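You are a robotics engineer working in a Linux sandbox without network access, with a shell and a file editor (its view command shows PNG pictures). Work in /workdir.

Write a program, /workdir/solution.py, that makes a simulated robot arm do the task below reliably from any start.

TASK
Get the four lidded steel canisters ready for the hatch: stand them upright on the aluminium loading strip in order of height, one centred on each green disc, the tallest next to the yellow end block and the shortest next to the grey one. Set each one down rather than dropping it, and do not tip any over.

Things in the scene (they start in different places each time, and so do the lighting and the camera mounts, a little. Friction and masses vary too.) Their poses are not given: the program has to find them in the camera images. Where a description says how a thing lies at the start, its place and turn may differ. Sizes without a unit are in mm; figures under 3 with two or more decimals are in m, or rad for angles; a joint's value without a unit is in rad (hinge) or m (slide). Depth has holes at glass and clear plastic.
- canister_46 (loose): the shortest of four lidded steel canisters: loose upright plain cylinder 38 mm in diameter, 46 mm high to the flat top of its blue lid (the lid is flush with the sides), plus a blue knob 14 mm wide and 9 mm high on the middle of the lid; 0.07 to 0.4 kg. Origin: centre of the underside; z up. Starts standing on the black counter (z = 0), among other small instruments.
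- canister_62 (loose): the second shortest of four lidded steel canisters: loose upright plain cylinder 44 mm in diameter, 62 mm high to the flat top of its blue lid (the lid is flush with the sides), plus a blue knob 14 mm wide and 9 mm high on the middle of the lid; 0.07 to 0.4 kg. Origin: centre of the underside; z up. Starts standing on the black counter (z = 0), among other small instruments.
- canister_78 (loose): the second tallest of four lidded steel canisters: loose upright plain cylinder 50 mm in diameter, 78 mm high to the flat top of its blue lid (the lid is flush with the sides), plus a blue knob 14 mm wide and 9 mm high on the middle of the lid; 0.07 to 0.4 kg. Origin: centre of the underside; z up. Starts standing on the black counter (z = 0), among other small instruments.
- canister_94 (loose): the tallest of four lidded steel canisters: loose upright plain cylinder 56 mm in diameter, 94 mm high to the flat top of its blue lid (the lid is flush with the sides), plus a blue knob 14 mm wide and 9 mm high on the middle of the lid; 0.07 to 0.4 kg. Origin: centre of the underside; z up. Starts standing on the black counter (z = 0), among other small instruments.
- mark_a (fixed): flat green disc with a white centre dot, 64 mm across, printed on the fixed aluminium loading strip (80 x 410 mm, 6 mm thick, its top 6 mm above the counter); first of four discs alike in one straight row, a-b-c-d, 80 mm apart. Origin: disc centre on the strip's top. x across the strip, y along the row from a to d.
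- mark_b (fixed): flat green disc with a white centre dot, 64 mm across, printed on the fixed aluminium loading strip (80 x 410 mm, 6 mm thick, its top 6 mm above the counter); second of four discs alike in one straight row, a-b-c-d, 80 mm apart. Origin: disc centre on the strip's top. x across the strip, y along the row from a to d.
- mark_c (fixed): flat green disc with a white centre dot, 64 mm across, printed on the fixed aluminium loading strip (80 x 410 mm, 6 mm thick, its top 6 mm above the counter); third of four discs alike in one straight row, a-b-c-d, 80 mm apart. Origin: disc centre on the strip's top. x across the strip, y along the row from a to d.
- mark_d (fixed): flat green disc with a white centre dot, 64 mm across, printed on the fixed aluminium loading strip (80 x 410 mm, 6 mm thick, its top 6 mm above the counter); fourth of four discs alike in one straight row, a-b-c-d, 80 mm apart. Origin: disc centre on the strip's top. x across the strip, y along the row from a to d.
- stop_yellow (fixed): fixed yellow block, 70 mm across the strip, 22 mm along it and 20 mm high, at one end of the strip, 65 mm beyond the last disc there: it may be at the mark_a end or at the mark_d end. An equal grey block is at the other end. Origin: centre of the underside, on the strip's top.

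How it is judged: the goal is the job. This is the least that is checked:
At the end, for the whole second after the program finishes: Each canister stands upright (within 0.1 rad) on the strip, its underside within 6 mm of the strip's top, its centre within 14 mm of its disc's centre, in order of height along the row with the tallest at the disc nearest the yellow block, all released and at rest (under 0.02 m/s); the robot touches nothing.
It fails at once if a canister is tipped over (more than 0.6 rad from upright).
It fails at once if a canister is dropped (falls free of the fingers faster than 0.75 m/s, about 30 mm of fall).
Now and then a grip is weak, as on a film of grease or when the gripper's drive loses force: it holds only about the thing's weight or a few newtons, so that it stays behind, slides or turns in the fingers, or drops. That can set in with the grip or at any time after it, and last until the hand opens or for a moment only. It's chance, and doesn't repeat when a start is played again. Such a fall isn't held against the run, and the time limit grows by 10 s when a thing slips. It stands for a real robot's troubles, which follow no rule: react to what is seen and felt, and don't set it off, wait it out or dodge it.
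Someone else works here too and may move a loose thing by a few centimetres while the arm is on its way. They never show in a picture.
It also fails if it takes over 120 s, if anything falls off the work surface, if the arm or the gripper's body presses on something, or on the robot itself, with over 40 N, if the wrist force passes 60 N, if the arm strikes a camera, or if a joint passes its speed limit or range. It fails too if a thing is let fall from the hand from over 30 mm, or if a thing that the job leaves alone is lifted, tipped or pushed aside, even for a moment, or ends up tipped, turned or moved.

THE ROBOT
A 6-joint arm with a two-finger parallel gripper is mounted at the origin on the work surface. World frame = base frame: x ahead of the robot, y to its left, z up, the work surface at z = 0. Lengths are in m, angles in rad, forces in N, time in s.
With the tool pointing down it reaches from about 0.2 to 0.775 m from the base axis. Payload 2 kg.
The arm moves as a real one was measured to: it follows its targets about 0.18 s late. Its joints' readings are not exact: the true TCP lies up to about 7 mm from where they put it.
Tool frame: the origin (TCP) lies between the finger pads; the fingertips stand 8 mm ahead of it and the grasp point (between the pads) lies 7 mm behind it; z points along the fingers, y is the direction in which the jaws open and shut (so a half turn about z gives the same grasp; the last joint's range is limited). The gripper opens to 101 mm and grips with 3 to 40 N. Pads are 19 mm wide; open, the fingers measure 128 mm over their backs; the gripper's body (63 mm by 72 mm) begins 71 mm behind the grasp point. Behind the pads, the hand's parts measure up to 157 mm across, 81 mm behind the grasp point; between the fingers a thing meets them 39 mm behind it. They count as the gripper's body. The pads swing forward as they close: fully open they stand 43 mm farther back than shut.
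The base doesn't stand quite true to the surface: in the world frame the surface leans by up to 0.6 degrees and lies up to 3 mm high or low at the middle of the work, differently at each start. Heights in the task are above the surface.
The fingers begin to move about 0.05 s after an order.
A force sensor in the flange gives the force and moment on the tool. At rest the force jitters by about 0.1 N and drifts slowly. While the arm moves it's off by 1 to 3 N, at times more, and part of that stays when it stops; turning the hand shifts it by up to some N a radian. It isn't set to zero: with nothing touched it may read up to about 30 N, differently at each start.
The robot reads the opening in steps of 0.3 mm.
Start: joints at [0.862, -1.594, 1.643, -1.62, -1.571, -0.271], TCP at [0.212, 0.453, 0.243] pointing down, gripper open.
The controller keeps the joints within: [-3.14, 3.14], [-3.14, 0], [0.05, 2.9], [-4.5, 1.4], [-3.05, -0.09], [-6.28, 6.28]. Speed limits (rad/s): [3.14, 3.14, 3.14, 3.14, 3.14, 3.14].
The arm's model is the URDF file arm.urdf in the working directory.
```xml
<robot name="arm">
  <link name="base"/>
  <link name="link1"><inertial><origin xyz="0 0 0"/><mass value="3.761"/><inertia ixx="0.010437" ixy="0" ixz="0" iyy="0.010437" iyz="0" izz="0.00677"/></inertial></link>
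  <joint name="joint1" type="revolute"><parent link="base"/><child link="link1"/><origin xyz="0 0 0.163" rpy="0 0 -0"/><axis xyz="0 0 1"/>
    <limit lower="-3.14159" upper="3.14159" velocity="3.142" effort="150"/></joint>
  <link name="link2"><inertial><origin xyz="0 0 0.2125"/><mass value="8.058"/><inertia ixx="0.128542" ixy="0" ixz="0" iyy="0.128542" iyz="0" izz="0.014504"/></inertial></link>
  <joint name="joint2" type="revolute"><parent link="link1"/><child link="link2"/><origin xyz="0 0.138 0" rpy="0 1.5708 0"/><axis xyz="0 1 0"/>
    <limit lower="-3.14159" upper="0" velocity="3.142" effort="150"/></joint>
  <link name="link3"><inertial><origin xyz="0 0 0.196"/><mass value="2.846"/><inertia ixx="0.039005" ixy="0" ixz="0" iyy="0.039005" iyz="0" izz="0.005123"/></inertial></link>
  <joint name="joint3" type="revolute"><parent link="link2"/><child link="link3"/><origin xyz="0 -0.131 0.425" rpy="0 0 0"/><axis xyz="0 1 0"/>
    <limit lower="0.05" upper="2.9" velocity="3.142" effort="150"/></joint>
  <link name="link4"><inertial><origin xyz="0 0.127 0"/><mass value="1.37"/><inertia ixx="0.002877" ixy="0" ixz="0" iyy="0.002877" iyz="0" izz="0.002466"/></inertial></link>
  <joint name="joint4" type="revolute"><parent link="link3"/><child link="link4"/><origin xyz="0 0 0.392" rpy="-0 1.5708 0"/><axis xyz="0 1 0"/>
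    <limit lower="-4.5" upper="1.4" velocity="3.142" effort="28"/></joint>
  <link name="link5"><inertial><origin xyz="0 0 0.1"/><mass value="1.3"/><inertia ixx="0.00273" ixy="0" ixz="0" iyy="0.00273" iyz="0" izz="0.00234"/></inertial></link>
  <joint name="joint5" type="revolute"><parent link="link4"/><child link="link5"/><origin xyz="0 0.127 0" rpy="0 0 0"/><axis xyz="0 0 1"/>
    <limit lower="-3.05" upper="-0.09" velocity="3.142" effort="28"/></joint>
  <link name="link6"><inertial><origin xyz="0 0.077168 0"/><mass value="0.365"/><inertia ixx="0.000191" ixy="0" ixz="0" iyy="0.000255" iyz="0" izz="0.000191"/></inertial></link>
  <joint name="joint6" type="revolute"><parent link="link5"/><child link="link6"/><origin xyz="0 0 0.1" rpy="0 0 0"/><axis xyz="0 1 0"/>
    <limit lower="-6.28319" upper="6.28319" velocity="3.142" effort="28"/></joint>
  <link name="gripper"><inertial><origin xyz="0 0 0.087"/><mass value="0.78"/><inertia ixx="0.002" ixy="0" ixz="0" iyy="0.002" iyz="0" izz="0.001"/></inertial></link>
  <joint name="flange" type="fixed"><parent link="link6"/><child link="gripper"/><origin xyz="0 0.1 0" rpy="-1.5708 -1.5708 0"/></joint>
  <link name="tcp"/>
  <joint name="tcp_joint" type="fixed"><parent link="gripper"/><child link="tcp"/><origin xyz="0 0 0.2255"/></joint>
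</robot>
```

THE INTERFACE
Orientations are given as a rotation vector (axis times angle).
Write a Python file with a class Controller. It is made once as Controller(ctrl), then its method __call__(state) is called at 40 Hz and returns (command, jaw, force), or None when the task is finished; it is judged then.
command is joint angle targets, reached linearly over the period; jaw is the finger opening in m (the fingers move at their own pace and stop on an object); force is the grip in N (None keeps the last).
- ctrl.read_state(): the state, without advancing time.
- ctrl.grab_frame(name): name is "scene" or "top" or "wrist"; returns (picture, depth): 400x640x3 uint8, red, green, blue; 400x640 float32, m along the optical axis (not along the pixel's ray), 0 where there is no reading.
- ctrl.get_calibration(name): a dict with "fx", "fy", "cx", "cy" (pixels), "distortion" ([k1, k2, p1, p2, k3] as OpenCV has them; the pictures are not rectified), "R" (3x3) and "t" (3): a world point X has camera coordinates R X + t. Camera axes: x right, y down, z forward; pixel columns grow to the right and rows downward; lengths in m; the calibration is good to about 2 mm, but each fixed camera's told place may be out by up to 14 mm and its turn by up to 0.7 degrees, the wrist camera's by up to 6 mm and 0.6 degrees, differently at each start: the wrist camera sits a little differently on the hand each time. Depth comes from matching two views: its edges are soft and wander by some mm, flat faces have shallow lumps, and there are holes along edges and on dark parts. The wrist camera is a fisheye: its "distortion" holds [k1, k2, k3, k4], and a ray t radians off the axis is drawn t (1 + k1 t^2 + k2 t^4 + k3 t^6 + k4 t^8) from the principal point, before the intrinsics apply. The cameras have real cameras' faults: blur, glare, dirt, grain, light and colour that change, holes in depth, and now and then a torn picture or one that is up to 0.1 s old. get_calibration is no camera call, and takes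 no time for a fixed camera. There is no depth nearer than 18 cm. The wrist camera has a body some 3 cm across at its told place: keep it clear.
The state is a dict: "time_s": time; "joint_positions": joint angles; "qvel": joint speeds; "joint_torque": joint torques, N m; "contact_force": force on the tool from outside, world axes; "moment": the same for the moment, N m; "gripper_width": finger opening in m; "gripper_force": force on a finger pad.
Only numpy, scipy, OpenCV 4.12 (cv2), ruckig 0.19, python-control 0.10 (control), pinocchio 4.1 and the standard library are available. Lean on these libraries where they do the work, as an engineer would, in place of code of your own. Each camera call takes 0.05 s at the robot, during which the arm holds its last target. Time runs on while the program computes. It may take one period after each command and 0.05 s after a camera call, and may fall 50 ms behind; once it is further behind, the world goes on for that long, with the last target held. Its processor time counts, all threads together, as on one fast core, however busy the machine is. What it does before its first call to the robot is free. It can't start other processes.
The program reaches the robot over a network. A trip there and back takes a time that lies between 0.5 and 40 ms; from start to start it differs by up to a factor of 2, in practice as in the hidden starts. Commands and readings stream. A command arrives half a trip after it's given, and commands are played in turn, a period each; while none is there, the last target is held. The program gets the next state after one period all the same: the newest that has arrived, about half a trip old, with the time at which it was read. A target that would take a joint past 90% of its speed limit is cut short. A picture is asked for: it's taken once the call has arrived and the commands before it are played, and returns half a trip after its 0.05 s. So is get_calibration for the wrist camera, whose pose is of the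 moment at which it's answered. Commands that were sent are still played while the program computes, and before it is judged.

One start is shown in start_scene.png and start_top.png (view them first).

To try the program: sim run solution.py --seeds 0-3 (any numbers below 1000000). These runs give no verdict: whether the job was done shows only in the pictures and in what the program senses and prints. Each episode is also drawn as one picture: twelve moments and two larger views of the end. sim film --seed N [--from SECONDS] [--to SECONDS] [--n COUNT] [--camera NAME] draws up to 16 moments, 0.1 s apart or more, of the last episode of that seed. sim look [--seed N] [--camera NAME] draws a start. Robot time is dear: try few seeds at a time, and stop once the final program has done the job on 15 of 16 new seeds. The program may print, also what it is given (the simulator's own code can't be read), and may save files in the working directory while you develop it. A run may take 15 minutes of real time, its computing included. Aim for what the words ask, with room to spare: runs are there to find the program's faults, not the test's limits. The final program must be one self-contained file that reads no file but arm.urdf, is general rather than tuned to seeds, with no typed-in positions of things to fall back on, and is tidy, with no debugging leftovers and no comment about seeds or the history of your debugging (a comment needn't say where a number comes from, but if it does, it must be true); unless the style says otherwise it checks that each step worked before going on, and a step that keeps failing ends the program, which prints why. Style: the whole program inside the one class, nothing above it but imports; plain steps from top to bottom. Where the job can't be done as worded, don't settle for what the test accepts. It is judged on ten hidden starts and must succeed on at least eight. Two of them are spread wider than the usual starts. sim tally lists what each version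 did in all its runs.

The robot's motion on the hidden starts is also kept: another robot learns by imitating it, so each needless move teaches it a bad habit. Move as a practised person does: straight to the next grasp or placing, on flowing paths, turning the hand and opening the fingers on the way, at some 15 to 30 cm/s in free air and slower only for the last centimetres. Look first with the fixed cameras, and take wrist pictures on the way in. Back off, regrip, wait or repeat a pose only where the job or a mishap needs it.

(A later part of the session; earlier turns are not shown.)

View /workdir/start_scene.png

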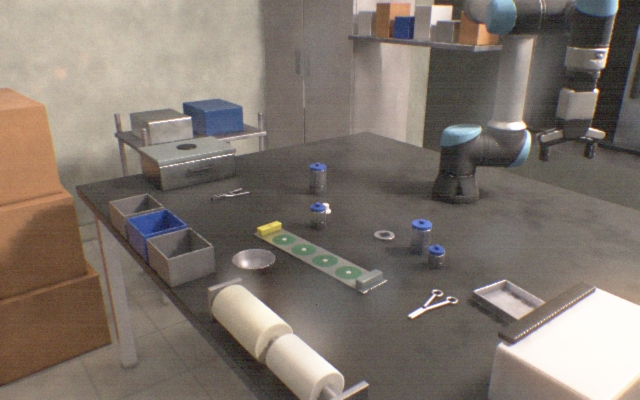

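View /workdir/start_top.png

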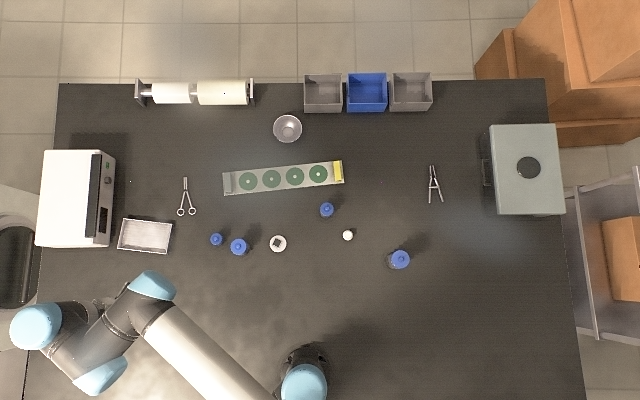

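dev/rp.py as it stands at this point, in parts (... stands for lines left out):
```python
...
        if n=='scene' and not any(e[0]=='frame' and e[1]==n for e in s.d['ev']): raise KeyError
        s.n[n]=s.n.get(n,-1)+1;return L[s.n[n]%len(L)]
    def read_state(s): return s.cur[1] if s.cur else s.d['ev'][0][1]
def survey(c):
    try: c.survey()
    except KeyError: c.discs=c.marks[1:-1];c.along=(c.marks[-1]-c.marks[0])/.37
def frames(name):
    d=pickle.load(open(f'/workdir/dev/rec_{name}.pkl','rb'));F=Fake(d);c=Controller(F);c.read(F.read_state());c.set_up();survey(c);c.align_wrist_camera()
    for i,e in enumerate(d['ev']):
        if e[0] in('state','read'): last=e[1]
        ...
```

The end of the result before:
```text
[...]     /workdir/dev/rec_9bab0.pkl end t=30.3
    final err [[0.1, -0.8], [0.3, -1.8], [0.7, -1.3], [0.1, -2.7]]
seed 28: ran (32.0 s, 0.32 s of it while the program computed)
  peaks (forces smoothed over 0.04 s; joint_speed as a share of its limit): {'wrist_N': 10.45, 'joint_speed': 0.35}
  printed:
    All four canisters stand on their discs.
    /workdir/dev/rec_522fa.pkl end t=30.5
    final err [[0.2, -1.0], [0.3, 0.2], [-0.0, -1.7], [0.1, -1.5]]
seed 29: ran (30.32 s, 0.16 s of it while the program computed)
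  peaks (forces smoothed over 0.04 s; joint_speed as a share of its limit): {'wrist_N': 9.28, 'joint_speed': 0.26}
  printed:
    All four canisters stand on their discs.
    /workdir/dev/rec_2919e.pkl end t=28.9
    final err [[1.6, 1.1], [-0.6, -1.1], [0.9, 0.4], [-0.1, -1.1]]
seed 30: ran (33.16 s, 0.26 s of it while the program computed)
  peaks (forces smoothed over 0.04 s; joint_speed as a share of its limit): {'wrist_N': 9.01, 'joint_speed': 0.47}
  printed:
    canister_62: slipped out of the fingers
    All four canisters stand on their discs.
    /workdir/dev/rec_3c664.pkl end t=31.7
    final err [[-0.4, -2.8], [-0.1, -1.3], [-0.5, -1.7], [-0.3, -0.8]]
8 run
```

```bash
cd /workdir/dev; python3 show.py 9bab0 12 17;echo; python3 show.py 3c664 | grep -B8 -A14 recover; cp e.png e2.png; python3 show.py 06d2d | head -40; cd ..; python3 - <<'E'
import cv2,glob,numpy as np,os
fs=sorted(glob.glob('pics/film_*'),key=os.path.getmtime)[-8:];print(fs)
ims=[cv2.imread(f)[675:,100:500] for f in sorted(fs)]
cv2.imwrite('dev/d.png',np.vstack([np.hstack(ims[:4]),np.hstack(ims[4:])]))
E
```

View /workdir/dev/e2.png

View /workdir/dev/e.png

View /workdir/dev/d.png

```text
12.28 look set() hand [667.0, 38.0, 97.0] 82 g 6.0 [505.4, 27.9] disc [669.1, 39.3]
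12.28 inhand ([0.9, 0.3], np.float64(0.9))
12.28 set_down canister_78
13.12 descended True 1.7
13.12 release canister_78
13.40 look set() hand [669.0, 38.0, 67.0] 82 g 6.4 None disc None
13.40 inhand ([-0.6, 0.7], np.float64(1.4))
13.40 approach canister_94
15.33 look {0, 3} hand [453.0, -201.0, 136.0] 82 g 3.0 [423.8, -233.4] disc [658.2, -40.0]
15.81 look {0, 3} hand [426.0, -231.0, 121.0] 82 g 2.9 [425.2, -230.7] disc [658.2, -40.0]
15.81 straddle canister_94
16.71 descended False 1.3
16.79 look set() hand [425.0, -231.0, 71.0] 82 g 2.7 None disc None
16.79 inhand ([0.8, -1.1], np.float64(0.8))
16.79 grip canister_94

21.16 straddle canister_62
22.11 descended False 1.2
22.18 look set() hand [545.0, -335.0, 44.0] 56 g 5.0 None disc None
22.18 inhand ([0.5, -0.2], np.float64(-2.7))
22.18 grip canister_62
22.54 lift canister_62
23.01 inhand ([0.3, 0.0], np.float64(-2.3))
23.01 carry canister_62
23.21 recover canister_62
24.20 look {2} hand [549.0, -298.0, 125.0] 56 g 4.9 None disc None
24.20 inhand None
24.27 look {2} hand [549.0, -299.0, 125.0] 56 g 4.8 None disc None
24.27 inhand None
24.27 approach canister_62
24.33 look {2} hand [549.0, -299.0, 125.0] 56 g 4.8 [541.7, -331.5] disc [647.5, -13.5]
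24.98 look {2} hand [543.0, -329.0, 95.0] 56 g 4.8 [541.4, -332.2] disc [647.5, -13.5]
24.98 straddle canister_62
25.88 descended False 1.4
25.94 look set() hand [541.0, -332.0, 44.0] 56 g 4.8 None disc None
25.94 inhand ([0.3, -0.1], np.float64(-2.7))
25.94 grip canister_62
26.31 lift canister_62
26.77 inhand ([-0.1, 0.1], np.float64(-2.7))
0.59 look {1} hand [212.0, 453.0, 243.0] 65 g 4.6 None disc None
0.59 approach canister_78
2.23 look {1, 2} hand [395.0, 194.0, 163.0] 87 g 4.0 [415.8, 159.4] disc [521.2, 9.9]
2.62 look {1, 2} hand [414.0, 163.0, 127.0] 89 g 3.6 [415.6, 159.8] disc [524.0, 6.6]
2.62 straddle canister_78
3.65 descended False 1.4
3.72 look set() hand [416.0, 160.0, 57.0] 89 g 3.4 None disc None
3.72 inhand ([0.2, 0.5], np.float64(-4.6))
3.72 grip canister_78
4.08 lift canister_78
4.55 inhand ([0.5, -0.2], np.float64(-2.4))
4.55 carry canister_78
5.54 look set() hand [505.0, 34.0, 99.0] 89 g 3.2 [416.0, 160.0] disc [524.5, 5.5]
5.54 inhand ([0.9, -0.2], np.float64(0.4))
5.83 look set() hand [523.0, 8.0, 95.0] 89 g 3.2 [416.0, 160.0] disc [524.5, 5.5]
5.83 inhand ([0.9, -0.1], np.float64(-0.5))
5.83 set_down canister_78
6.81 descended True 0.3
6.81 release canister_78
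7.08 look set() hand [525.0, 5.0, 63.0] 89 g 3.2 None disc None
7.08 inhand ([0.5, 0.4], np.float64(-0.8))
7.08 approach canister_94
8.27 look {0, 1} hand [438.0, -102.0, 133.0] 89 g 1.8 [418.5, -138.0] disc [521.6, -75.7]
8.73 look {0, 3} hand [419.0, -134.0, 116.0] 89 g 1.7 [418.6, -137.7] disc [521.6, -75.7]
8.73 straddle canister_94
9.58 descended False 1.3
9.65 look set() hand [419.0, -138.0, 69.0] 89 g 1.4 None disc None
9.65 inhand ([1.1, 0.3], np.float64(-2.5))
9.65 grip canister_94
10.02 lift canister_94
10.48 inhand ([0.9, -0.1], np.float64(-2.9))
10.48 carry canister_94
11.20 look set() hand [492.0, -95.0, 117.0] 88 g 1.6 [418.9, -136.5] disc [521.6, -75.7]
11.20 inhand ([0.9, -0.2], np.float64(-2.2))
11.52 look set() hand [519.0, -78.0, 117.0] 88 g 2.0 [418.9, -136.5] disc [521.6, -75.7]
11.52 inhand ([1.0, -0.0], np.float64(-2.2))
11.52 set_down canister_94
12.67 descended True 1.3
12.67 release canister_94
12.93 look set() hand [522.0, -77.0, 77.0] 88 g 2.1 None disc None
['pics/film_32_23.png', 'pics/film_32_24.png', 'pics/film_32_25.png', 'pics/film_32_26.png', 'pics/film_32_27.png', 'pics/film_32_28.png', 'pics/film_32_29.png', 'pics/film_32_30.png']
```

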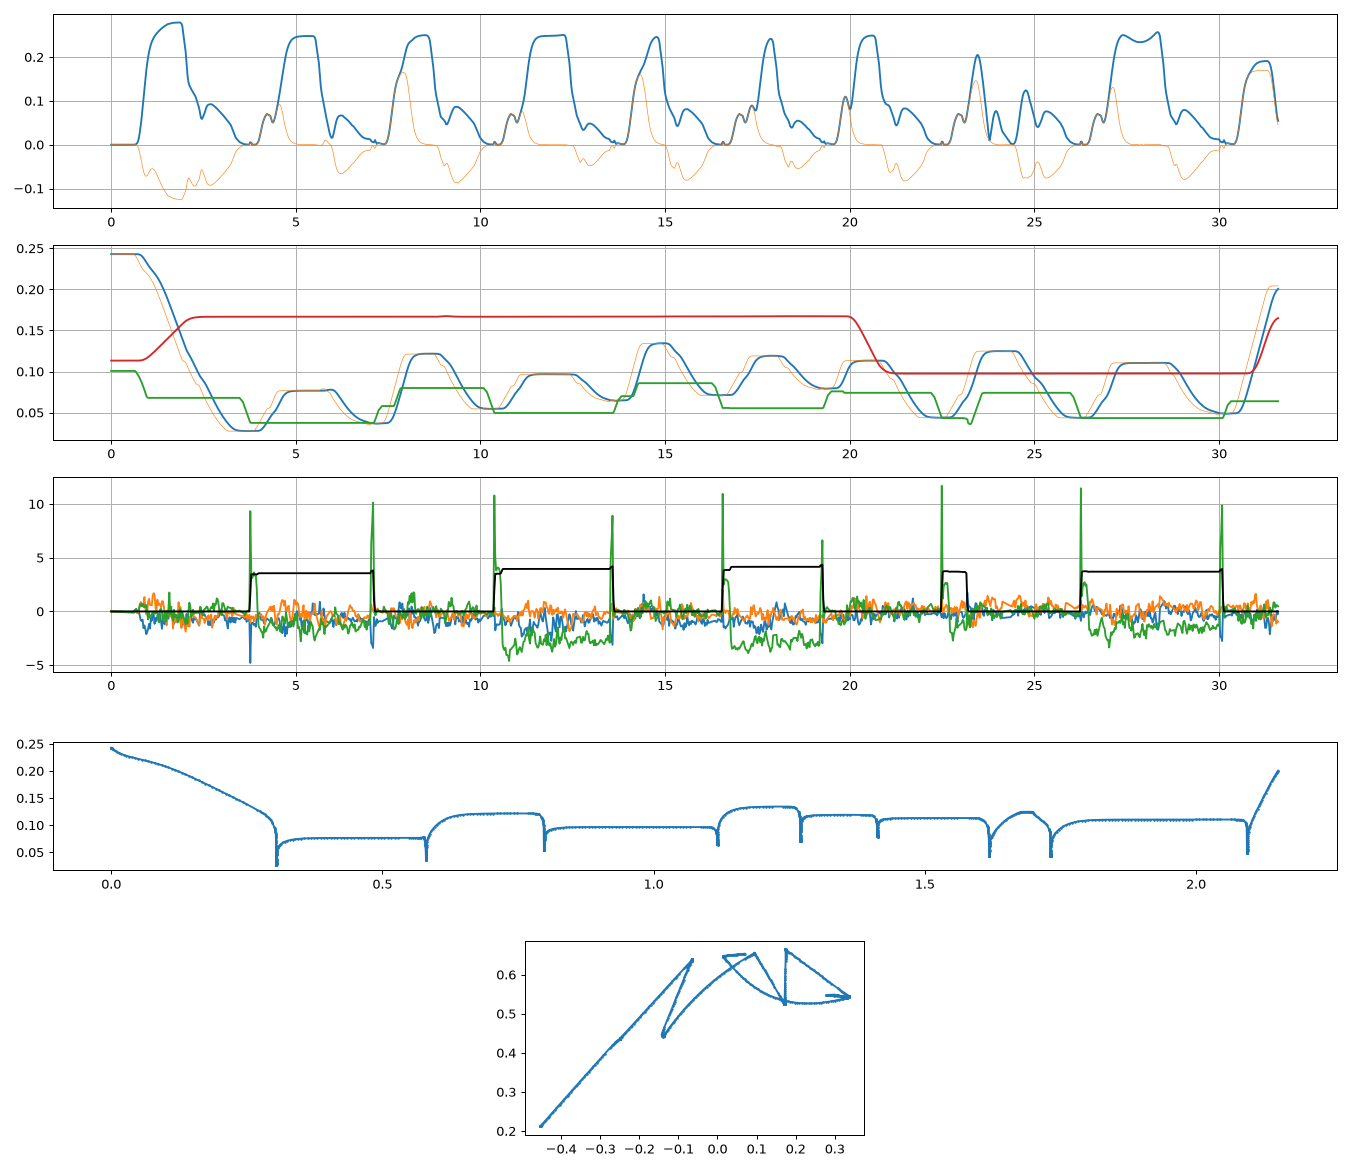

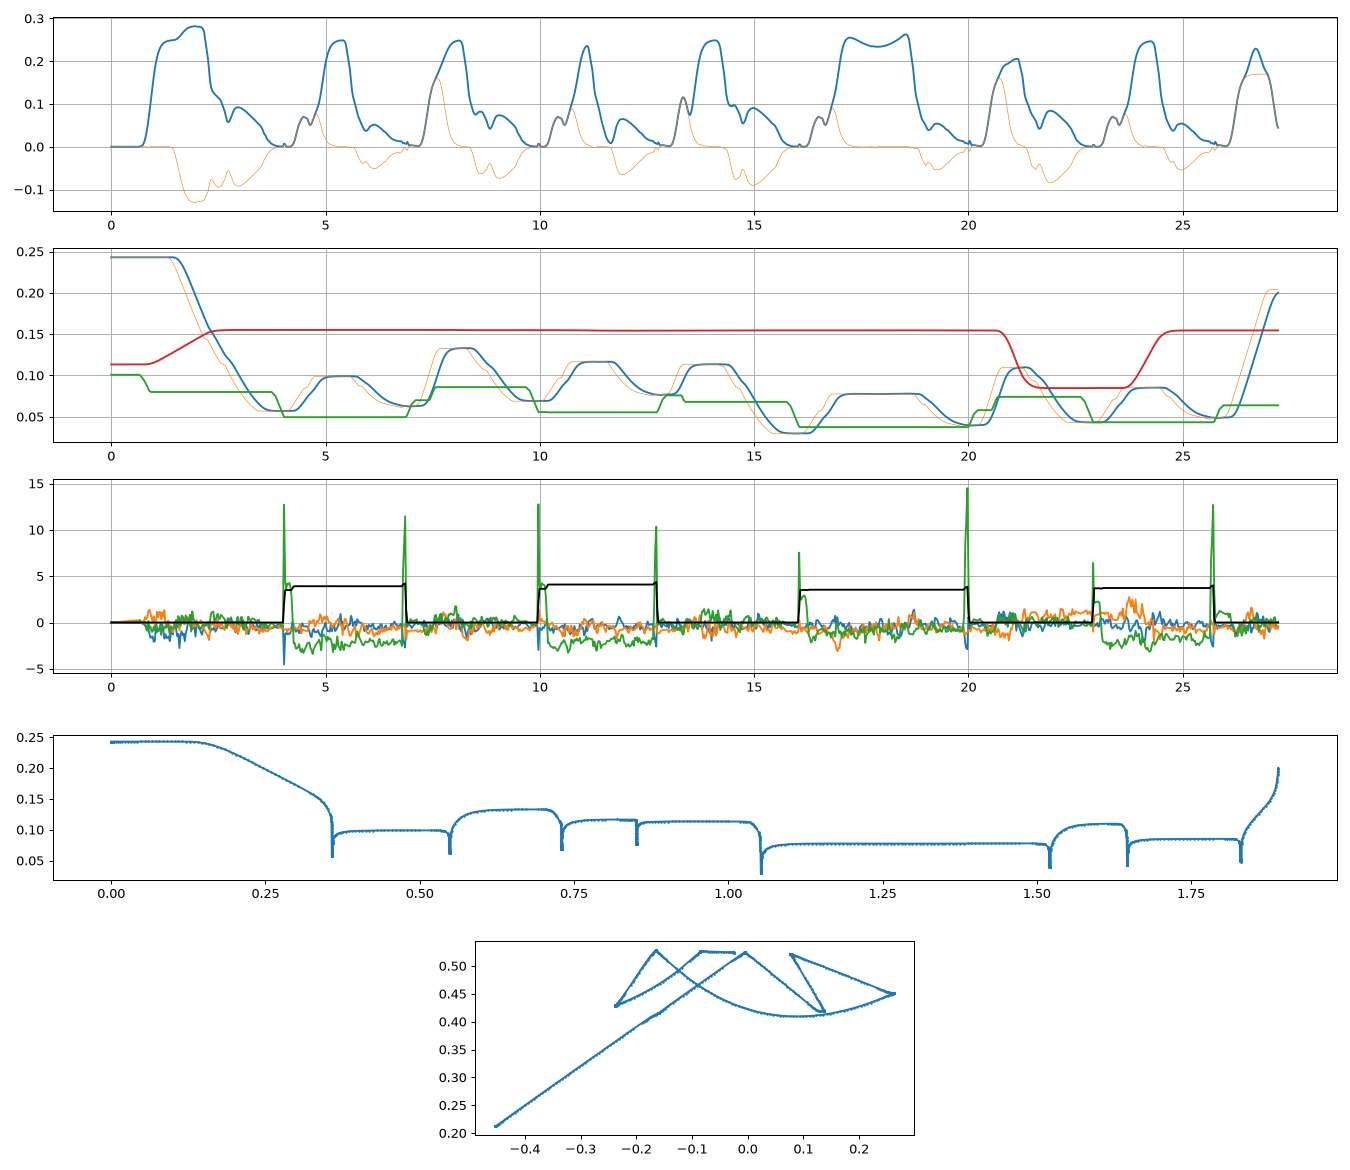

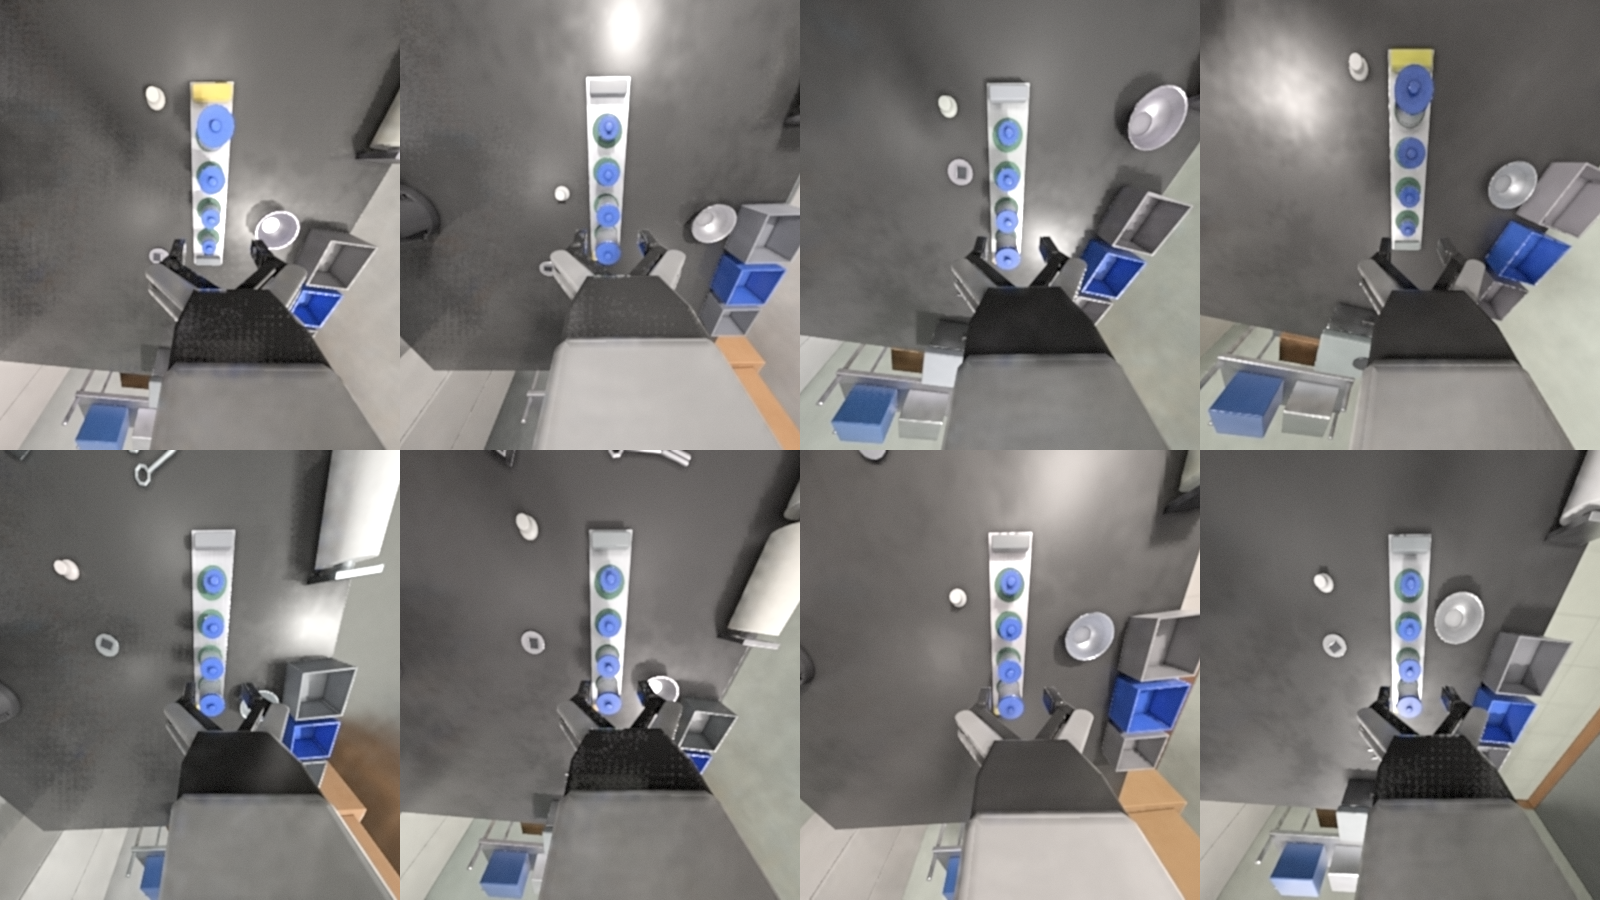

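```bash
cd /workdir/dev; python3 - <<'E'
import ed
from ed import *
rep('''                raise self.Mishap("the fingers met something on the way down")
''','''                yield from self.back_off(can)
                raise self.Mishap("the fingers met something on the way down")
''')
rep('''    def grip(self, can):''','''    def back_off(self, can):
        """Rise from an unexpected contact, and note both fingers' places as taken."""
        side = self.tool_axes(self.hand[3])[1] * (self.jaw / 2 + 0.007)
        height = self.hand[2] - self.ground - self.tip_reach(self.jaw)
        self.clutter = np.vstack([self.clutter, [[*(self.hand[:2] + s * side), 0.003, height] for s in (-1, 1)]])
        self.rise(self.ground + can.base + can.height + 0.04, self.CLIMB_SPEED)
        yield from self.settle()

    def grip(self, can):''')
rep('< 0.01 and can.sigma < 0.002:','< 0.01 and can.sigma < 0.002 and self.standing_lid(can) > -0.03:')
rep('''        rows = [self.clutter]
''','''        across = self.tool_axes(self.row_yaw())[1]
        rows = [self.clutter] + [[*(end + side * across), 0.013, self.BLOCK_TOP]
                                 for end in self.marks[[0, -1]] for side in (-0.026, -0.009, 0.009, 0.026)]
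''')
rep('''    STRIP_HEIGHT = 0.006
''','''    STRIP_HEIGHT = 0.006
    BLOCK_TOP = 0.026
''')
method('find_clutter','''
    def find_clutter(self, view):
        """Whatever else stands on the counter, as thin cylinders (x, y, radius, height)."""
        arm = cv2.dilate((view.height > 0.2).astype(np.uint8), np.ones((13, 13), np.uint8))
        raised = ((view.height > 0.013) & (arm == 0))[::2, ::2]
        xy, height = view.xy[::2, ::2][raised], view.height[::2, ::2][raised]
        along, across = np.abs(self.tool_axes(self.row_yaw()) @ (xy - self.marks.mean(axis=0)).T)
        other = (along > 0.208) | (across > 0.045)
        for can in self.cans:
            if can.xy is not None:
                other &= np.linalg.norm(xy - can.xy, axis=1) > can.radius + 0.018
        height = np.maximum(height + 0.004, 0.030)  # from afar, small things look lower than they are
        return np.c_[xy, np.full(len(xy), 0.005), height][other]
''')
rep('''        if len(sample) < 30:
            raise self.Failure(f"the {view.name} camera does not see the counter")
        terms = np.c_[sample[:, :2], np.ones(len(sample))]
        view.plane = np.array([0, 0, np.median(sample[:, 2])])
        for share in (80, 70, 70):
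            error = np.abs(sample[:, 2] - terms @ view.plane)
            flat = error <= np.percentile(error, share)
            view.plane = np.linalg.lstsq(terms[flat], sample[flat, 2], rcond=None)[0]
''','''        view.plane = self.fit_plane(sample) if len(sample) > 100 else np.array([0, 0, self.ground])
''')
rep('''    @staticmethod
    def counter_z(''','''    @staticmethod
    def fit_plane(points):
        """(slope x, slope y, level) of the plane that most of the points lie in."""
        terms = np.c_[points[:, :2], np.ones(len(points))]
        plane = np.array([0, 0, np.median(points[:, 2])])
        for share in (80, 70, 70):
            error = np.abs(points[:, 2] - terms @ plane)
            flat = error <= np.percentile(error, share)
            plane = np.linalg.lstsq(terms[flat], points[flat, 2], rcond=None)[0]
        return plane

    @staticmethod
    def counter_z(''')
rep('''        self.ground, self.ground_sigma, self.ground_xy = 0.0, 0.01, self.hand[:2]
        self.look()
''','')
rep('''        self.held = None
        self.swerve''','''        self.ground, self.ground_sigma, self.ground_xy = 0.0, 0.01, self.hand[:2]  # the counter's z under the hand
        self.held = None
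        self.swerve''')
rep('''        self.align_wrist_camera()
''','''        self.find_yellow_end()
        self.align_wrist_camera()
        self.look()
''')
method('survey','''
    def survey(self):
        """Find the strip, the canisters and the clutter in a fixed camera's depth."""
        for name in ("top", "top", "scene"):
            view = self.relief(self.still_view(name))
            self.marks = self.find_row(view)
            if self.marks is not None:
                break
        else:
            raise self.Failure("the strip's two end blocks were not found")
        self.overview, self.overview_middle = view, self.marks.mean(axis=0)
        self.along = (self.marks[-1] - self.marks[0]) / np.ptp(self.STATIONS)
        self.mark_sigma = np.full(len(self.marks), self.FIXED_CAMERA_ERROR)
        for can, xy, base, _ in self.find_lids(view, self.cans):
            can.xy, can.base, can.sigma = xy, base, self.FIXED_CAMERA_ERROR
        self.clutter = self.find_clutter(view)

    def find_yellow_end(self):
        """Turn the row so that it starts at the yellow block, with more pictures if glare hides the colour."""
        further = (self.relief(self.view(name)) for name in ("scene", "top") * 3)
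        evidence = 0.0
        for view in itertools.chain([self.overview], further):
            evidence += np.nan_to_num(self.yellowness(view, self.marks[0]) - self.yellowness(view, self.marks[-1]))
            if abs(evidence) > 50:
                break
        else:
            raise self.Failure("cannot tell the yellow block from the grey one")
        if evidence < 0:
            self.marks, self.along = self.marks[::-1].copy(), -self.along
        self.discs = self.marks[1:-1]  # a view: it follows the marks
''')
rep('self.overview.middle','self.overview_middle')
rep('''        dx, dy = self.marks[-1] - self.marks[0]
        return np.arctan2(dy, dx) % np.pi''','''        return np.arctan2(self.along[1], self.along[0]) % np.pi''')
rep('0.775','self.REACH',2)
rep('''    SPEED = 0.25
''','''    REACH = 0.8
    SPEED = 0.25
''')
rep('np.abs(view.height - 0.024)','np.abs(view.height - self.BLOCK_TOP)')
save()
t=open('rp.py').read()
a=t.index('def survey');b=t.index('def frames')
t=t[:a]+'def survey(c):\n    c.survey()\n    try: c.find_yellow_end()\n    except KeyError: c.discs=c.marks[1:-1]\n'+t[b:]
t=t.replace("c.align_wrist_camera()","c.align_wrist_camera();c.look()")
open('rp.py','w').write(t)
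E
cat ../solution.py; awk 'length>120{print FNR": "length}' ../solution.py
```

```text
import itertools
from types import SimpleNamespace

import cv2
import numpy as np
import pinocchio as pin
import ruckig
from scipy.ndimage import map_coordinates
from scipy.optimize import least_squares
from scipy.spatial.distance import cdist


class Controller:
    """Stands four canisters on the discs of the loading strip, tallest at the yellow block.

    The hand always points down, so its pose is (x, y, z, yaw). Steps that take time are
    generators yielding one command per period; `run` lists them in order. A "height" is
    measured from the counter, a "z" in the frame of the joint readings.
    """

    PERIOD = 0.025
    CANISTERS = [(0.094, 0.028), (0.078, 0.025), (0.062, 0.022), (0.046, 0.019)]  # height, radius
    KNOB_HEIGHT = 0.009
    KNOB_RADIUS = 0.007
    LID_THICKNESS = 0.003
    STRIP_HEIGHT = 0.006
    BLOCK_TOP = 0.026
    DISC_RADIUS = 0.032
    STATIONS = np.array([-0.185, -0.12, -0.04, 0.04, 0.12, 0.185])  # block, four discs, block
    BLUE = (-0.6, -0.4, 1.0)    # weights of red, green and blue that bring out a colour
    GREEN = (-0.6, 1.0, -0.4)
    GRIP_FORCE = 15.0
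    GRIP_DEPTH = 0.025      # fingertips below the top of the lid
    JAW_GAP = 0.015         # between pad and canister on the way in
    RELEASE_GAP = 0.010     # between pad and canister on the way out
    CARRY_HEIGHT = 0.042    # of the canister's underside
    SIDE_MARGIN = 0.010
    TOP_MARGIN = 0.018
    REACH = 0.8
    SPEED = 0.25
    CLIMB_SPEED = 0.17
    FIXED_CAMERA_ERROR = 0.02
    PLACED_WITHIN = 0.007
    ATTEMPTS = 5

    class Mishap(Exception):
        """A step did not work; the canister can be tried again."""

    class Failure(Exception):
        """The job cannot go on."""

    def __init__(self, ctrl):
        cv2.setNumThreads(1)
        self.ctrl = ctrl
        self.model = pin.buildModelFromUrdf("arm.urdf")
        self.data = self.model.createData()
        self.tcp = self.model.getFrameId("tcp")
        self.cans = [SimpleNamespace(index=i, height=h, radius=r, name=f"canister_{h * 1000:.0f}",
                                     xy=None, base=0.0, sigma=np.inf, attempts=0)
                     for i, (h, r) in enumerate(self.CANISTERS)]
        self.steps = self.run()

    def __call__(self, state):
        self.read(state)
        try:
            return next(self.steps, None)
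        except self.Failure as failure:
            print(f"Stopped: {failure}")
            return None

    # ------------------------------------------------------------------ the job

    def run(self):
        self.set_up()
        self.survey()
        self.find_yellow_end()
        self.align_wrist_camera()
        self.look()
        while True:
            can = self.next_canister()
            if can is None:
                yield from self.withdraw_and_check()
                if all(self.is_placed(c) for c in self.cans):
                    print("All four canisters stand on their discs.")
                    return
                continue
            can.attempts += 1
            if can.attempts > self.ATTEMPTS:
                raise self.Failure(f"{can.name} is not on its disc after {self.ATTEMPTS} attempts")
            try:
                yield from self.approach(can)
                yield from self.straddle(can)
                yield from self.grip(can)
                yield from self.lift(can)
                yield from self.carry(can)
                yield from self.set_down(can)
                yield from self.release(can)
            except self.Mishap as mishap:
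                print(f"{can.name}: {mishap}")
                yield from self.recover(can)

    def set_up(self):
        """Read the cameras' calibrations and start the motion where the arm stands."""
        self.cameras = {}
        for name in ("top", "scene", "wrist"):
            told = self.ctrl.get_calibration(name)
            pose = pin.SE3(np.array(told["R"]), np.array(told["t"])).inverse()
            camera = self.cameras[name] = SimpleNamespace(
                K=np.array([[told["fx"], 0, told["cx"]], [0, told["fy"], told["cy"]], [0, 0, 1]]),
                D=np.array(told["distortion"], float),
                lens=cv2.fisheye if name == "wrist" else cv2,
                pose=self.hand_pose(self.q).inverse() * pose if name == "wrist" else pose,
                stride=2 if name == "wrist" else 1)
            grid = np.mgrid[0:640:camera.stride, 0:400:camera.stride].T
            camera.rays = self.undistort(camera, grid).reshape(*grid.shape[:2], 3).astype(np.float32)
        self.joint_target = self.q.copy()
        self.jaw = self.state["gripper_width"]
        self.ground, self.ground_sigma, self.ground_xy = 0.0, 0.01, self.hand[:2]  # the counter's z under the hand
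        self.held = None
        self.swerve, self.swerve_length = np.zeros(2), 1.0
        self.across = self.make_axes(self.hand[[0, 1, 3]], [0.9, 0.9, 5.0], [7.0, 7.0, 40.0])
        self.upward = self.make_axes(self.hand[[2]], [1.0], [10.0])

    def survey(self):
        """Find the strip, the canisters and the clutter in a fixed camera's depth."""
        for name in ("top", "top", "scene"):
            view = self.relief(self.still_view(name))
            self.marks = self.find_row(view)
            if self.marks is not None:
                break
        else:
            raise self.Failure("the strip's two end blocks were not found")
        self.overview, self.overview_middle = view, self.marks.mean(axis=0)
        self.along = (self.marks[-1] - self.marks[0]) / np.ptp(self.STATIONS)
        self.mark_sigma = np.full(len(self.marks), self.FIXED_CAMERA_ERROR)
        for can, xy, base, _ in self.find_lids(view, self.cans):
            can.xy, can.base, can.sigma = xy, base, self.FIXED_CAMERA_ERROR
        self.clutter = self.find_clutter(view)

    def find_yellow_end(self):
        """Turn the row so that it starts at the yellow block, with more pictures if glare hides the colour."""
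        further = (self.relief(self.view(name)) for name in ("scene", "top") * 3)
        evidence = 0.0
        for view in itertools.chain([self.overview], further):
            evidence += np.nan_to_num(self.yellowness(view, self.marks[0]) - self.yellowness(view, self.marks[-1]))
            if abs(evidence) > 50:
                break
        else:
            raise self.Failure("cannot tell the yellow block from the grey one")
        if evidence < 0:
            self.marks, self.along = self.marks[::-1].copy(), -self.along
        self.discs = self.marks[1:-1]  # a view: it follows the marks

    def align_wrist_camera(self):
        """Correct the wrist camera's told place by where it sees the open fingertips."""
        camera = self.cameras["wrist"]
        view = self.still_view("wrist")
        hole = cv2.medianBlur((view.depth == 0).astype(np.uint8), 5)  # too near for depth
        inside = (cv2.distanceTransform(hole, cv2.DIST_L2, 5)
                  - cv2.distanceTransform(1 - hole, cv2.DIST_L2, 5))
        inside -= 0.5 * np.sign(inside)
        pad, tip = self.jaw / 2, self.tip_reach(self.jaw)
        outline = np.array([point for side in (-1, 1) for u in np.linspace(0, 1, 6) for point in (
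            (0.0095, side * (pad + 0.003 + 0.007 * u), tip),
            (0.006 - 0.012 * u, side * pad, tip),
            (0.0095, side * (pad + 0.0125), tip - 0.004 - 0.014 * u))])
        swell = 1.2  # pixels by which a depth hole is larger than its cause

        def misfit(shift_mm):
            pose = pin.SE3(camera.pose.rotation, camera.pose.translation + shift_mm / 1000)
            pixels = self.project(camera, pose, outline)
            return map_coordinates(inside, pixels.T[::-1], order=1) - swell

        fit = least_squares(misfit, np.zeros(3), loss="soft_l1", bounds=(-9, 9))
        if np.median(np.abs(fit.fun)) < 1.5:
            camera.pose = pin.SE3(camera.pose.rotation, camera.pose.translation + fit.x / 1000)
        else:
            print("The fingertips are unclear in the wrist picture; its told place is kept.")

    def next_canister(self):
        """First canister of the order with the shortest, lowest and roomiest moves."""
        known = [c for c in self.cans if c.xy is not None and not self.is_placed(c)]
        costs = {}

        def cost(order):
            total, here = 0.0, self.hand[:2]
            for n, can in enumerate(order):
                done = frozenset(c.index for c in order[:n])
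                if (can.index, done) not in costs:
                    obstacles = self.obstacles(without=can, moved=done)
                    grasp, place, tightness = self.plan_yaws(can, obstacles)
                    path = self.path(np.r_[can.xy, grasp], np.r_[self.discs[can.index], place])
                    floor = self.floor(path, self.hand_boxes(2 * can.radius, can), obstacles)
                    excess = floor.max() - self.grasp_height(can) - self.CARRY_HEIGHT
                    blocked = floor[-1] > self.grasp_height(can) + self.CARRY_HEIGHT
                    costs[can.index, done] = 0.1 * tightness + 3 * max(excess, 0) + blocked
                total += costs[can.index, done] + np.linalg.norm(can.xy - here)
                here = self.discs[can.index]
            return total

        return min(itertools.permutations(known), key=cost)[0] if known else None

    def approach(self, can):
        """Fly to just above the canister, steering by wrist pictures on the way in."""
        opening = 2 * (can.radius + self.JAW_GAP)
        above = can.height + self.TOP_MARGIN + self.tip_reach(opening)
        if np.linalg.norm(can.xy - self.hand[:2]) < 0.01 and can.sigma < 0.002 and self.standing_lid(can) > -0.03:
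            self.jaw = opening
            return  # just seen between the fingers
        yaw, misses = None, 0
        for within in (0.16, 0.05, 0.007, 0.005, 0.005, 0.005):
            if within > 0.1 and can.sigma < self.FIXED_CAMERA_ERROR:
                continue
            aim, height = can.xy, can.base + above
            yaw = self.plan_yaws(can, self.obstacles(without=can), yaw)[0]
            yield from self.travel(aim, yaw, height, within, opening, height + 0.035)
            seen = can.index in self.look(target=can).seen
            if within < 0.01:
                if seen and np.linalg.norm(can.xy - aim) < 0.009:
                    return
                misses += not seen
                if misses == 2:
                    break
        raise self.Mishap("not seen standing under the hand")

    def straddle(self, can):
        """Bring the open fingers down round the canister, and see that it is between them."""
        for _ in range(3):
            self.aim(can.xy, self.across.inp.target_position[2])
            if (yield from self.descend(can.base + self.grasp_height(can), 0.04, force=10.0)):
                yield from self.back_off(can)
                raise self.Mishap("the fingers met something on the way down")
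            self.locate_between_fingers(can)
            miss = np.linalg.norm(can.xy - self.hand[:2])
            if miss < 0.004:
                return
            if miss > 0.014:
                break
        raise self.Mishap("not between the fingers")

    def back_off(self, can):
        """Rise from an unexpected contact, and note both fingers' places as taken."""
        side = self.tool_axes(self.hand[3])[1] * (self.jaw / 2 + 0.007)
        height = self.hand[2] - self.ground - self.tip_reach(self.jaw)
        self.clutter = np.vstack([self.clutter, [[*(self.hand[:2] + s * side), 0.003, height] for s in (-1, 1)]])
        self.rise(self.ground + can.base + can.height + 0.04, self.CLIMB_SPEED)
        yield from self.settle()

    def grip(self, can):
        """Close until the pads press, and check the width they stop at."""
        self.jaw = 2 * can.radius - 0.008
        yield self.step()
        self.refresh_overview([c for c in self.cans if c is not can and not self.is_placed(c)])
        deadline = self.time + 1.0
        pressed = 0
        while pressed < 2:
            if self.time > deadline:
                raise self.Mishap("the pads do not press on it")
            yield self.step()
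            pressed = pressed + 1 if self.state["gripper_force"] > 0.6 * self.GRIP_FORCE else 0
        width = self.state["gripper_width"]
        if abs(width - 2 * can.radius) > 0.003:
            raise self.Mishap(f"gripped at a width of {width * 1000:.0f} mm")
        self.held = can
        self.hold = SimpleNamespace(
            width=width,
            ahead=self.tool_axes(self.hand[3])[0] @ (can.xy - self.hand[:2]),  # its axis along tool x
            hang=self.hand[2] - self.ground - can.base,                        # its underside below the TCP
            slid=0.0)

    def lift(self, can):
        """Start upward, and see that the canister comes along before moving sideways."""
        start = self.hand[2]
        self.rise(start + self.CARRY_HEIGHT, 0.08)
        while self.hand[2] < start + 0.009:
            yield self.step()
            self.check_grip()
        self.measure_slide(self.view("wrist"))
        if self.hold.slid > 0.004:
            raise self.Mishap("slides in the fingers when lifted")

    def carry(self, can):
        """Fly low to just above the disc, taking a last look at both on the way in."""
        obstacles = self.obstacles(without=can)
        yaw = self.plan_yaws(can, obstacles)[1]
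        swerve = self.plan_swerve(can, np.r_[self.over_disc(can, yaw), yaw], obstacles)
        for within in (0.05, 0.007):
            hang = self.hold.hang + self.hold.slid
            yield from self.travel(self.over_disc(can, yaw), yaw, self.STRIP_HEIGHT + hang + 0.010,
                                   within, self.jaw, hang + self.CARRY_HEIGHT, swerve)
            swerve = None
            self.measure_slide(self.look())
        if self.mark_sigma[can.index + 1] >= self.FIXED_CAMERA_ERROR:
            raise self.Mishap("the wrist camera has not seen the strip")
        self.aim(self.over_disc(can, yaw), yaw)

    def set_down(self, can):
        """Lower the canister until the strip takes its weight, and check that it is the strip."""
        yield from self.lower_onto(self.STRIP_HEIGHT)
        if self.underside() > self.STRIP_HEIGHT + 0.005:
            self.measure_slide(self.view("wrist"))
            if self.underside() > self.STRIP_HEIGHT + 0.008:
                raise self.Mishap("it meets something above the strip")
        can.xy, can.base = self.hand[:2], self.STRIP_HEIGHT

    def release(self, can):
        """Let go, and see where the canister stands."""
        yield from self.open_hand(2 * (can.radius + self.RELEASE_GAP))
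        if not self.locate_between_fingers(can):
            raise self.Mishap("not seen after letting go")

    def recover(self, can):
        """Stop, put back what is still in the fingers, and find the canister again."""
        self.brake()
        yaw = self.across.inp.target_position[2]
        if self.held and self.is_gripping():
< truncated lines 317-699 >
... camera = view.camera
        depth = cv2.medianBlur(view.depth, 3)[::camera.stride, ::camera.stride]
        cloud = cv2.transform(camera.rays * depth[..., None], view.pose.homogeneous[:3])
        sample = cloud[::5, ::5][depth[::5, ::5] > 0]
        centre, extent = (view.pose.translation[:2], 0.28) if view.name == "wrist" else ((0.45, 0), 0.4)
        sample = sample[(np.linalg.norm(sample[:, :2] - centre, axis=1) < extent) & (np.abs(sample[:, 2]) < 0.06)]
        view.plane = self.fit_plane(sample) if len(sample) > 100 else np.array([0, 0, self.ground])
        x, y, z = cv2.split(cloud)
        slope_x, slope_y, level = view.plane.tolist()
        view.xy = cloud[..., :2]
        view.height = np.where((depth > 0) & (x * x + y * y < 0.9 ** 2), z - slope_x * x - slope_y * y - level, np.nan)
        return view

    @staticmethod
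    def fit_plane(points):
        """(slope x, slope y, level) of the plane that most of the points lie in."""
        terms = np.c_[points[:, :2], np.ones(len(points))]
        plane = np.array([0, 0, np.median(points[:, 2])])
        for share in (80, 70, 70):
            error = np.abs(points[:, 2] - terms @ plane)
            flat = error <= np.percentile(error, share)
            plane = np.linalg.lstsq(terms[flat], points[flat, 2], rcond=None)[0]
        return plane

    @staticmethod
    def counter_z(view, xy):
        return xy @ view.plane[:2] + view.plane[2]

    @staticmethod
    def patches(view, mask):
        """(xy, heights, surrounding window) of each patch of a mask on the relief, thin lines left out."""
        mask = cv2.morphologyEx(mask.astype(np.uint8), cv2.MORPH_OPEN, np.ones((3, 3), np.uint8))
        count, labels, stats, _ = cv2.connectedComponentsWithStats(mask)
        for label in range(1, count):
            left, top, width, height, _ = stats[label]
            box = np.s_[max(top - 15, 0):top + height + 15, max(left - 15, 0):left + width + 15]
            inside = labels[box] == label
            yield np.ascontiguousarray(view.xy[box][inside]), view.height[box][inside], box

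    def find_lids(self, view, cans):
        """(canister, xy, height of its underside, added error) for those of `cans` that are seen standing."""
        found = []
        for can in cans:
            top = self.find_flat_top(view, can)
            if top is None:
                continue
            if view.name != "wrist":
                found.append((can, top.xy, top.base, 0.003))
                continue
            z = self.counter_z(view, top.xy) + top.base + can.height
            rim = self.fit_rim(view, self.BLUE, top.xy, z, can.radius, 0.008, self.LID_THICKNESS)
            if rim and rim.arc > 0.6 and abs(rim.radius - can.radius) < 0.002:
                found.append((can, rim.xy, top.base, 0.0))
            elif top.whole:
                found.append((can, top.xy, top.base, 0.003))
        return found

    def find_flat_top(self, view, can):
        """The patch of the relief that is most like a free-standing lid of this height and size, or None."""
        smallest = 0.85 if view.name == "wrist" else 0.4  # from afar, depth rounds a lid off
        best_fill, best = 0.75, None
        for xy, heights, box in self.patches(view, np.abs(view.height - can.height - 0.004) < 0.013):
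            centre = xy.mean(axis=0)
            base = self.support_height(centre)
            flat = xy[np.abs(heights - base - can.height) < 0.006]
            if len(flat) < max(8, 0.35 * len(xy)) or np.linalg.norm(centre) > self.REACH:
                continue
            centre, radius = cv2.minEnclosingCircle(flat)
            if not smallest < radius / can.radius < 1.35:
                continue
            distance = np.linalg.norm(view.xy[box] - centre, axis=2)
            distance[np.isnan(view.height[box])] = np.nan
            level = np.abs(view.height[box] - base - can.height) < 0.014
            inner, outer = level[distance < 0.6 * can.radius], level[np.abs(distance - can.radius - 0.017) < 0.005]
            fill = inner.sum() / max(len(inner), 5) - outer.sum() / max(len(outer), 5)
            if fill > best_fill:
                whole = cv2.contourArea(cv2.convexHull(flat)) > 0.75 * np.pi * max(radius, can.radius) ** 2
                best_fill, best = fill, SimpleNamespace(xy=np.array(centre), base=base, whole=whole)
        return best

    def find_blocks(self, view):
        """(centre, direction of the long side) of each patch shaped like an end block."""
        lowest = 0.021 if view.name == "wrist" else 0.015
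        tall = cv2.dilate((view.height > 0.04).astype(np.uint8), np.ones((5, 5), np.uint8))
        blocks = []
        for xy, heights, _ in self.patches(view, (view.height > lowest) & (tall == 0)):
            corners = cv2.boxPoints(cv2.minAreaRect(xy * 1000)) / 1000
            short, long = sorted((corners[1] - corners[0], corners[2] - corners[1]), key=np.linalg.norm)
            width, length = np.linalg.norm(short), np.linalg.norm(long)
            slack = 0.007 if view.name == "wrist" else 0.016
            if abs(length - 0.070) < slack and abs(width - 0.022) < slack and heights.max() < 0.036:
                blocks.append((corners.mean(axis=0).astype(float), long / length))
        return blocks

    def find_row(self, view):
        """The six marks (block, four discs, block) from the two end blocks, or None."""
        span = self.STATIONS[-1] - self.STATIONS[0]
        for (a, side_a), (b, side_b) in itertools.combinations(self.find_blocks(view), 2):
            distance = np.linalg.norm(b - a)
            along = (b - a) / distance
            if abs(distance - span) < 0.015 and max(abs(side_a @ along), abs(side_b @ along)) < 0.35:
                return (a + b) / 2 + np.outer(self.STATIONS, along)
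        return None

    def yellowness(self, view, xy):
        """How yellow the block near xy looks."""
        near = (np.linalg.norm(view.xy - xy, axis=2) < 0.045) & (np.abs(view.height - self.BLOCK_TOP) < 0.012)
        stride = view.camera.stride
        red, green, blue = cv2.blur(view.picture, (3, 3))[::stride, ::stride][near].astype(float).T
        return np.percentile(np.minimum(red, green) - blue, 70) if near.sum() > 10 else np.nan

    def find_clutter(self, view):
        """Whatever else stands on the counter, as thin cylinders (x, y, radius, height)."""
        arm = cv2.dilate((view.height > 0.2).astype(np.uint8), np.ones((13, 13), np.uint8))
        raised = ((view.height > 0.013) & (arm == 0))[::2, ::2]
        xy, height = view.xy[::2, ::2][raised], view.height[::2, ::2][raised]
        along, across = np.abs(self.tool_axes(self.row_yaw()) @ (xy - self.marks.mean(axis=0)).T)
        other = (along > 0.208) | (across > 0.045)
        for can in self.cans:
            if can.xy is not None:
                other &= np.linalg.norm(xy - can.xy, axis=1) > can.radius + 0.018
        height = np.maximum(height + 0.004, 0.030)  # from afar, small things look lower than they are
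        return np.c_[xy, np.full(len(xy), 0.005), height][other]

    def fit_rim(self, view, colour, xy, z, radius, slack, thickness=0.0):
        """Fit a level circle at z, of about `radius` and within `slack` of xy, to a colour's edges."""
        origin = view.pose.translation
        turn = np.linspace(0, 2 * np.pi, 12, endpoint=False)
        ring = np.c_[xy + (radius + slack) * np.c_[np.cos(turn), np.sin(turn)], np.full(12, z)]
        if ((ring - origin) @ view.pose.rotation[:, 2]).min() < 0.05:
            return None
        outline = self.project(view.camera, view.pose, ring)
        size = view.picture.shape[1::-1]
        left, top = np.clip(outline.min(axis=0) - 4, 0, size).astype(int)
        right, bottom = np.clip(outline.max(axis=0) + 5, 0, size).astype(int)
        if min(right - left, bottom - top) < 16:
            return None

        # Edge pixels of the colour, with the direction in which it grows.
        patch = view.picture[top:bottom, left:right].astype(np.float32)
        score = cv2.GaussianBlur(cv2.transform(patch, np.array([colour])), (0, 0), 1.3)
        du, dv = cv2.Sobel(score, -1, 1, 0, scale=8), cv2.Sobel(score, -1, 0, 1, scale=8)
        steepness = cv2.magnitude(du, dv)
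        least = max(60.0, 3 * float(np.median(steepness[::3, ::3])))
        v, u = np.nonzero(cv2.Canny(du.astype(np.int16), dv.astype(np.int16), least, least, L2gradient=True))
        if len(u) < 20:
            return None
        weight = steepness[v, u]
        edge = np.c_[u + left, v + top]
        rays = self.rays(view, edge)
        beside = self.rays(view, edge + np.c_[dv[v, u], -du[v, u]] / weight[:, None])

        # The same in the circle's plane; on the side facing the camera the lower rim shows.
        slant = rays[:, :2] / -rays[:, [2]]
        tangent = beside[:, :2] / -beside[:, [2]] - slant
        inward = np.c_[tangent[:, 1], -tangent[:, 0]] / np.linalg.norm(tangent, axis=1)[:, None]
        near_side = (inward * slant).sum(axis=1) > 0
        rim = origin[:2] + slant * (origin[2] - z + thickness * near_side)[:, None]

        # Each edge point votes for a centre; the circle is then fitted to those that agree.
        votes = rim + radius * inward
        voters = np.flatnonzero(np.linalg.norm(votes - xy, axis=1) < slack + 0.2 * radius)
        if len(voters) < 15:
            return None
        voters = voters[::1 + len(voters) // 300]
        agree = cdist(votes[voters], votes[voters]) < 0.25 * radius
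        centre, fitted = votes[voters][agree[(agree @ weight[voters]).argmax()]].mean(axis=0), radius
        for band in (0.25, 0.12, 0.07, 0.05):
            distance = np.linalg.norm(centre - rim, axis=1)
            facing = ((centre - rim) * inward).sum(axis=1) > 0.9 * distance
            good = facing & (np.abs(distance - fitted) < band * radius)
            if good.sum() < 15:
                return None
            outward, trust = (rim[good] - centre) / distance[good, None], np.sqrt(weight[good])
            change = np.linalg.lstsq(np.c_[outward, np.ones(good.sum())] * trust[:, None],
                                     (distance[good] - fitted) * trust, rcond=None)[0]
            centre, fitted = centre + change[:2], fitted + change[2]
        sectors = np.unique(np.floor(np.arctan2(outward[:, 1], outward[:, 0]) * 12 / np.pi))
        return SimpleNamespace(xy=centre, radius=fitted, arc=len(sectors) / 24)

    def look(self, target=None):
        """Take a wrist picture and update the counter's level, the marks and the canisters from it."""
        view = self.relief(self.view("wrist"))
        xy = view.hand.translation[:2]
        drift = np.hypot(self.ground_sigma, 0.012 * np.linalg.norm(xy - self.ground_xy))
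        noise = 0.001 + 0.03 * abs(view.velocity[2])
        gain = drift ** 2 / (drift ** 2 + noise ** 2)
        self.ground += gain * (self.counter_z(view, xy) - self.ground)
        self.ground_sigma, self.ground_xy = drift * np.sqrt(1 - gain), xy
        self.note_marks(view)
        view.seen = self.note_lids(view, target)
        return view

    def refresh_overview(self, cans):
        """Catch any of these canisters that is new to the fixed camera or has been moved."""
        shift = self.marks.mean(axis=0) - self.overview_middle
        for can, xy, base, _ in self.find_lids(self.relief(self.view(self.overview.name)), cans):
            if can.xy is None or np.linalg.norm(xy + shift - can.xy) > 0.015:
                can.xy, can.base, can.sigma = xy + shift, base, 0.008

    def sighting_error(self, view, xy):
        """Likely error of a wrist sighting: it grows with distance and with the hand's speed."""
        return (0.001 + 0.015 * np.linalg.norm(xy - view.hand.translation[:2], axis=-1)
                + 0.04 * np.linalg.norm(view.velocity[:2]))

    def note_lids(self, view, target):
        """Keep each sighting that is better than the last or shows a move; returns who was seen."""
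        found = self.find_lids(view, [c for c in self.cans if c is not self.held])
        for can, xy, base, roughness in found:
            sigma = self.sighting_error(view, xy) + roughness
            if can is target or sigma < can.sigma or np.linalg.norm(xy - can.xy) > 3 * sigma + 0.003:
                can.xy, can.base, can.sigma = xy, base, sigma
        return {can.index for can, *_ in found}

    def find_marks(self, view):
        """(number of the mark, xy) for each block and disc that a wrist picture shows."""
        slack = min(0.035, 0.008 + 2 * self.mark_sigma.max())
        blur = 0.01 * np.linalg.norm(view.velocity)
        found = []
        for centre, _ in self.find_blocks(view):
            found += [(k, centre) for k in (0, 5) if np.linalg.norm(centre - self.marks[k]) < slack]
        for k in range(1, 5):
            z = self.counter_z(view, self.marks[k]) + self.STRIP_HEIGHT
            rim = self.fit_rim(view, self.GREEN, self.marks[k], z, self.DISC_RADIUS, slack)
            if rim and abs(rim.radius - self.DISC_RADIUS) < 0.002 + blur:
                expected = np.linalg.norm(rim.xy - self.marks[k]) < 0.003
                if rim.arc > (0.5 if expected else 0.75):
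                    found.append((k, rim.xy))
        return found

    def note_marks(self, view):
        """Place each mark by the sightings nearest to it, where they beat what is known."""
        found = self.find_marks(view)
        if not found:
            return
        index, centres = (np.array(column) for column in zip(*found))
        errors = self.sighting_error(view, centres)
        if self.mark_sigma.min() >= self.FIXED_CAMERA_ERROR:  # that error is shared by all it saw
            shift = np.mean(centres - self.marks[index], axis=0)
            self.clutter[:, :2] += shift
            for can in self.cans:
                if can.xy is not None and can.sigma >= self.FIXED_CAMERA_ERROR:
                    can.xy, can.sigma = can.xy + shift, errors.min() + 0.003
        for k, station in enumerate(self.STATIONS):
            away = station - self.STATIONS[index]
            sigma = errors + 0.015 * np.abs(away)
            if sigma.min() < self.mark_sigma[k] or self.mark_sigma[k] >= self.FIXED_CAMERA_ERROR:
                self.marks[k] = np.average(centres + np.outer(away, self.along), axis=0, weights=sigma ** -4)
                self.mark_sigma[k] = min(sigma.min(), 0.9 * self.FIXED_CAMERA_ERROR)

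    def lid_in_hand(self, view, can, up):
        """The lid between the fingers, which is too near for depth, or None.

        Gives its xy if it is `up` above the TCP, and how much lower than that its size puts it.
        """
        tcp = view.hand.translation
        rim = self.fit_rim(view, self.BLUE, tcp[:2], tcp[2] + up, can.radius, 0.025, self.LID_THICKNESS)
        if rim is None or rim.arc < 0.65:
            return None
        lower = (view.pose.translation[2] - tcp[2] - up) * (can.radius / rim.radius - 1)
        return SimpleNamespace(xy=rim.xy, lower=lower) if abs(lower) < 0.04 else None
```

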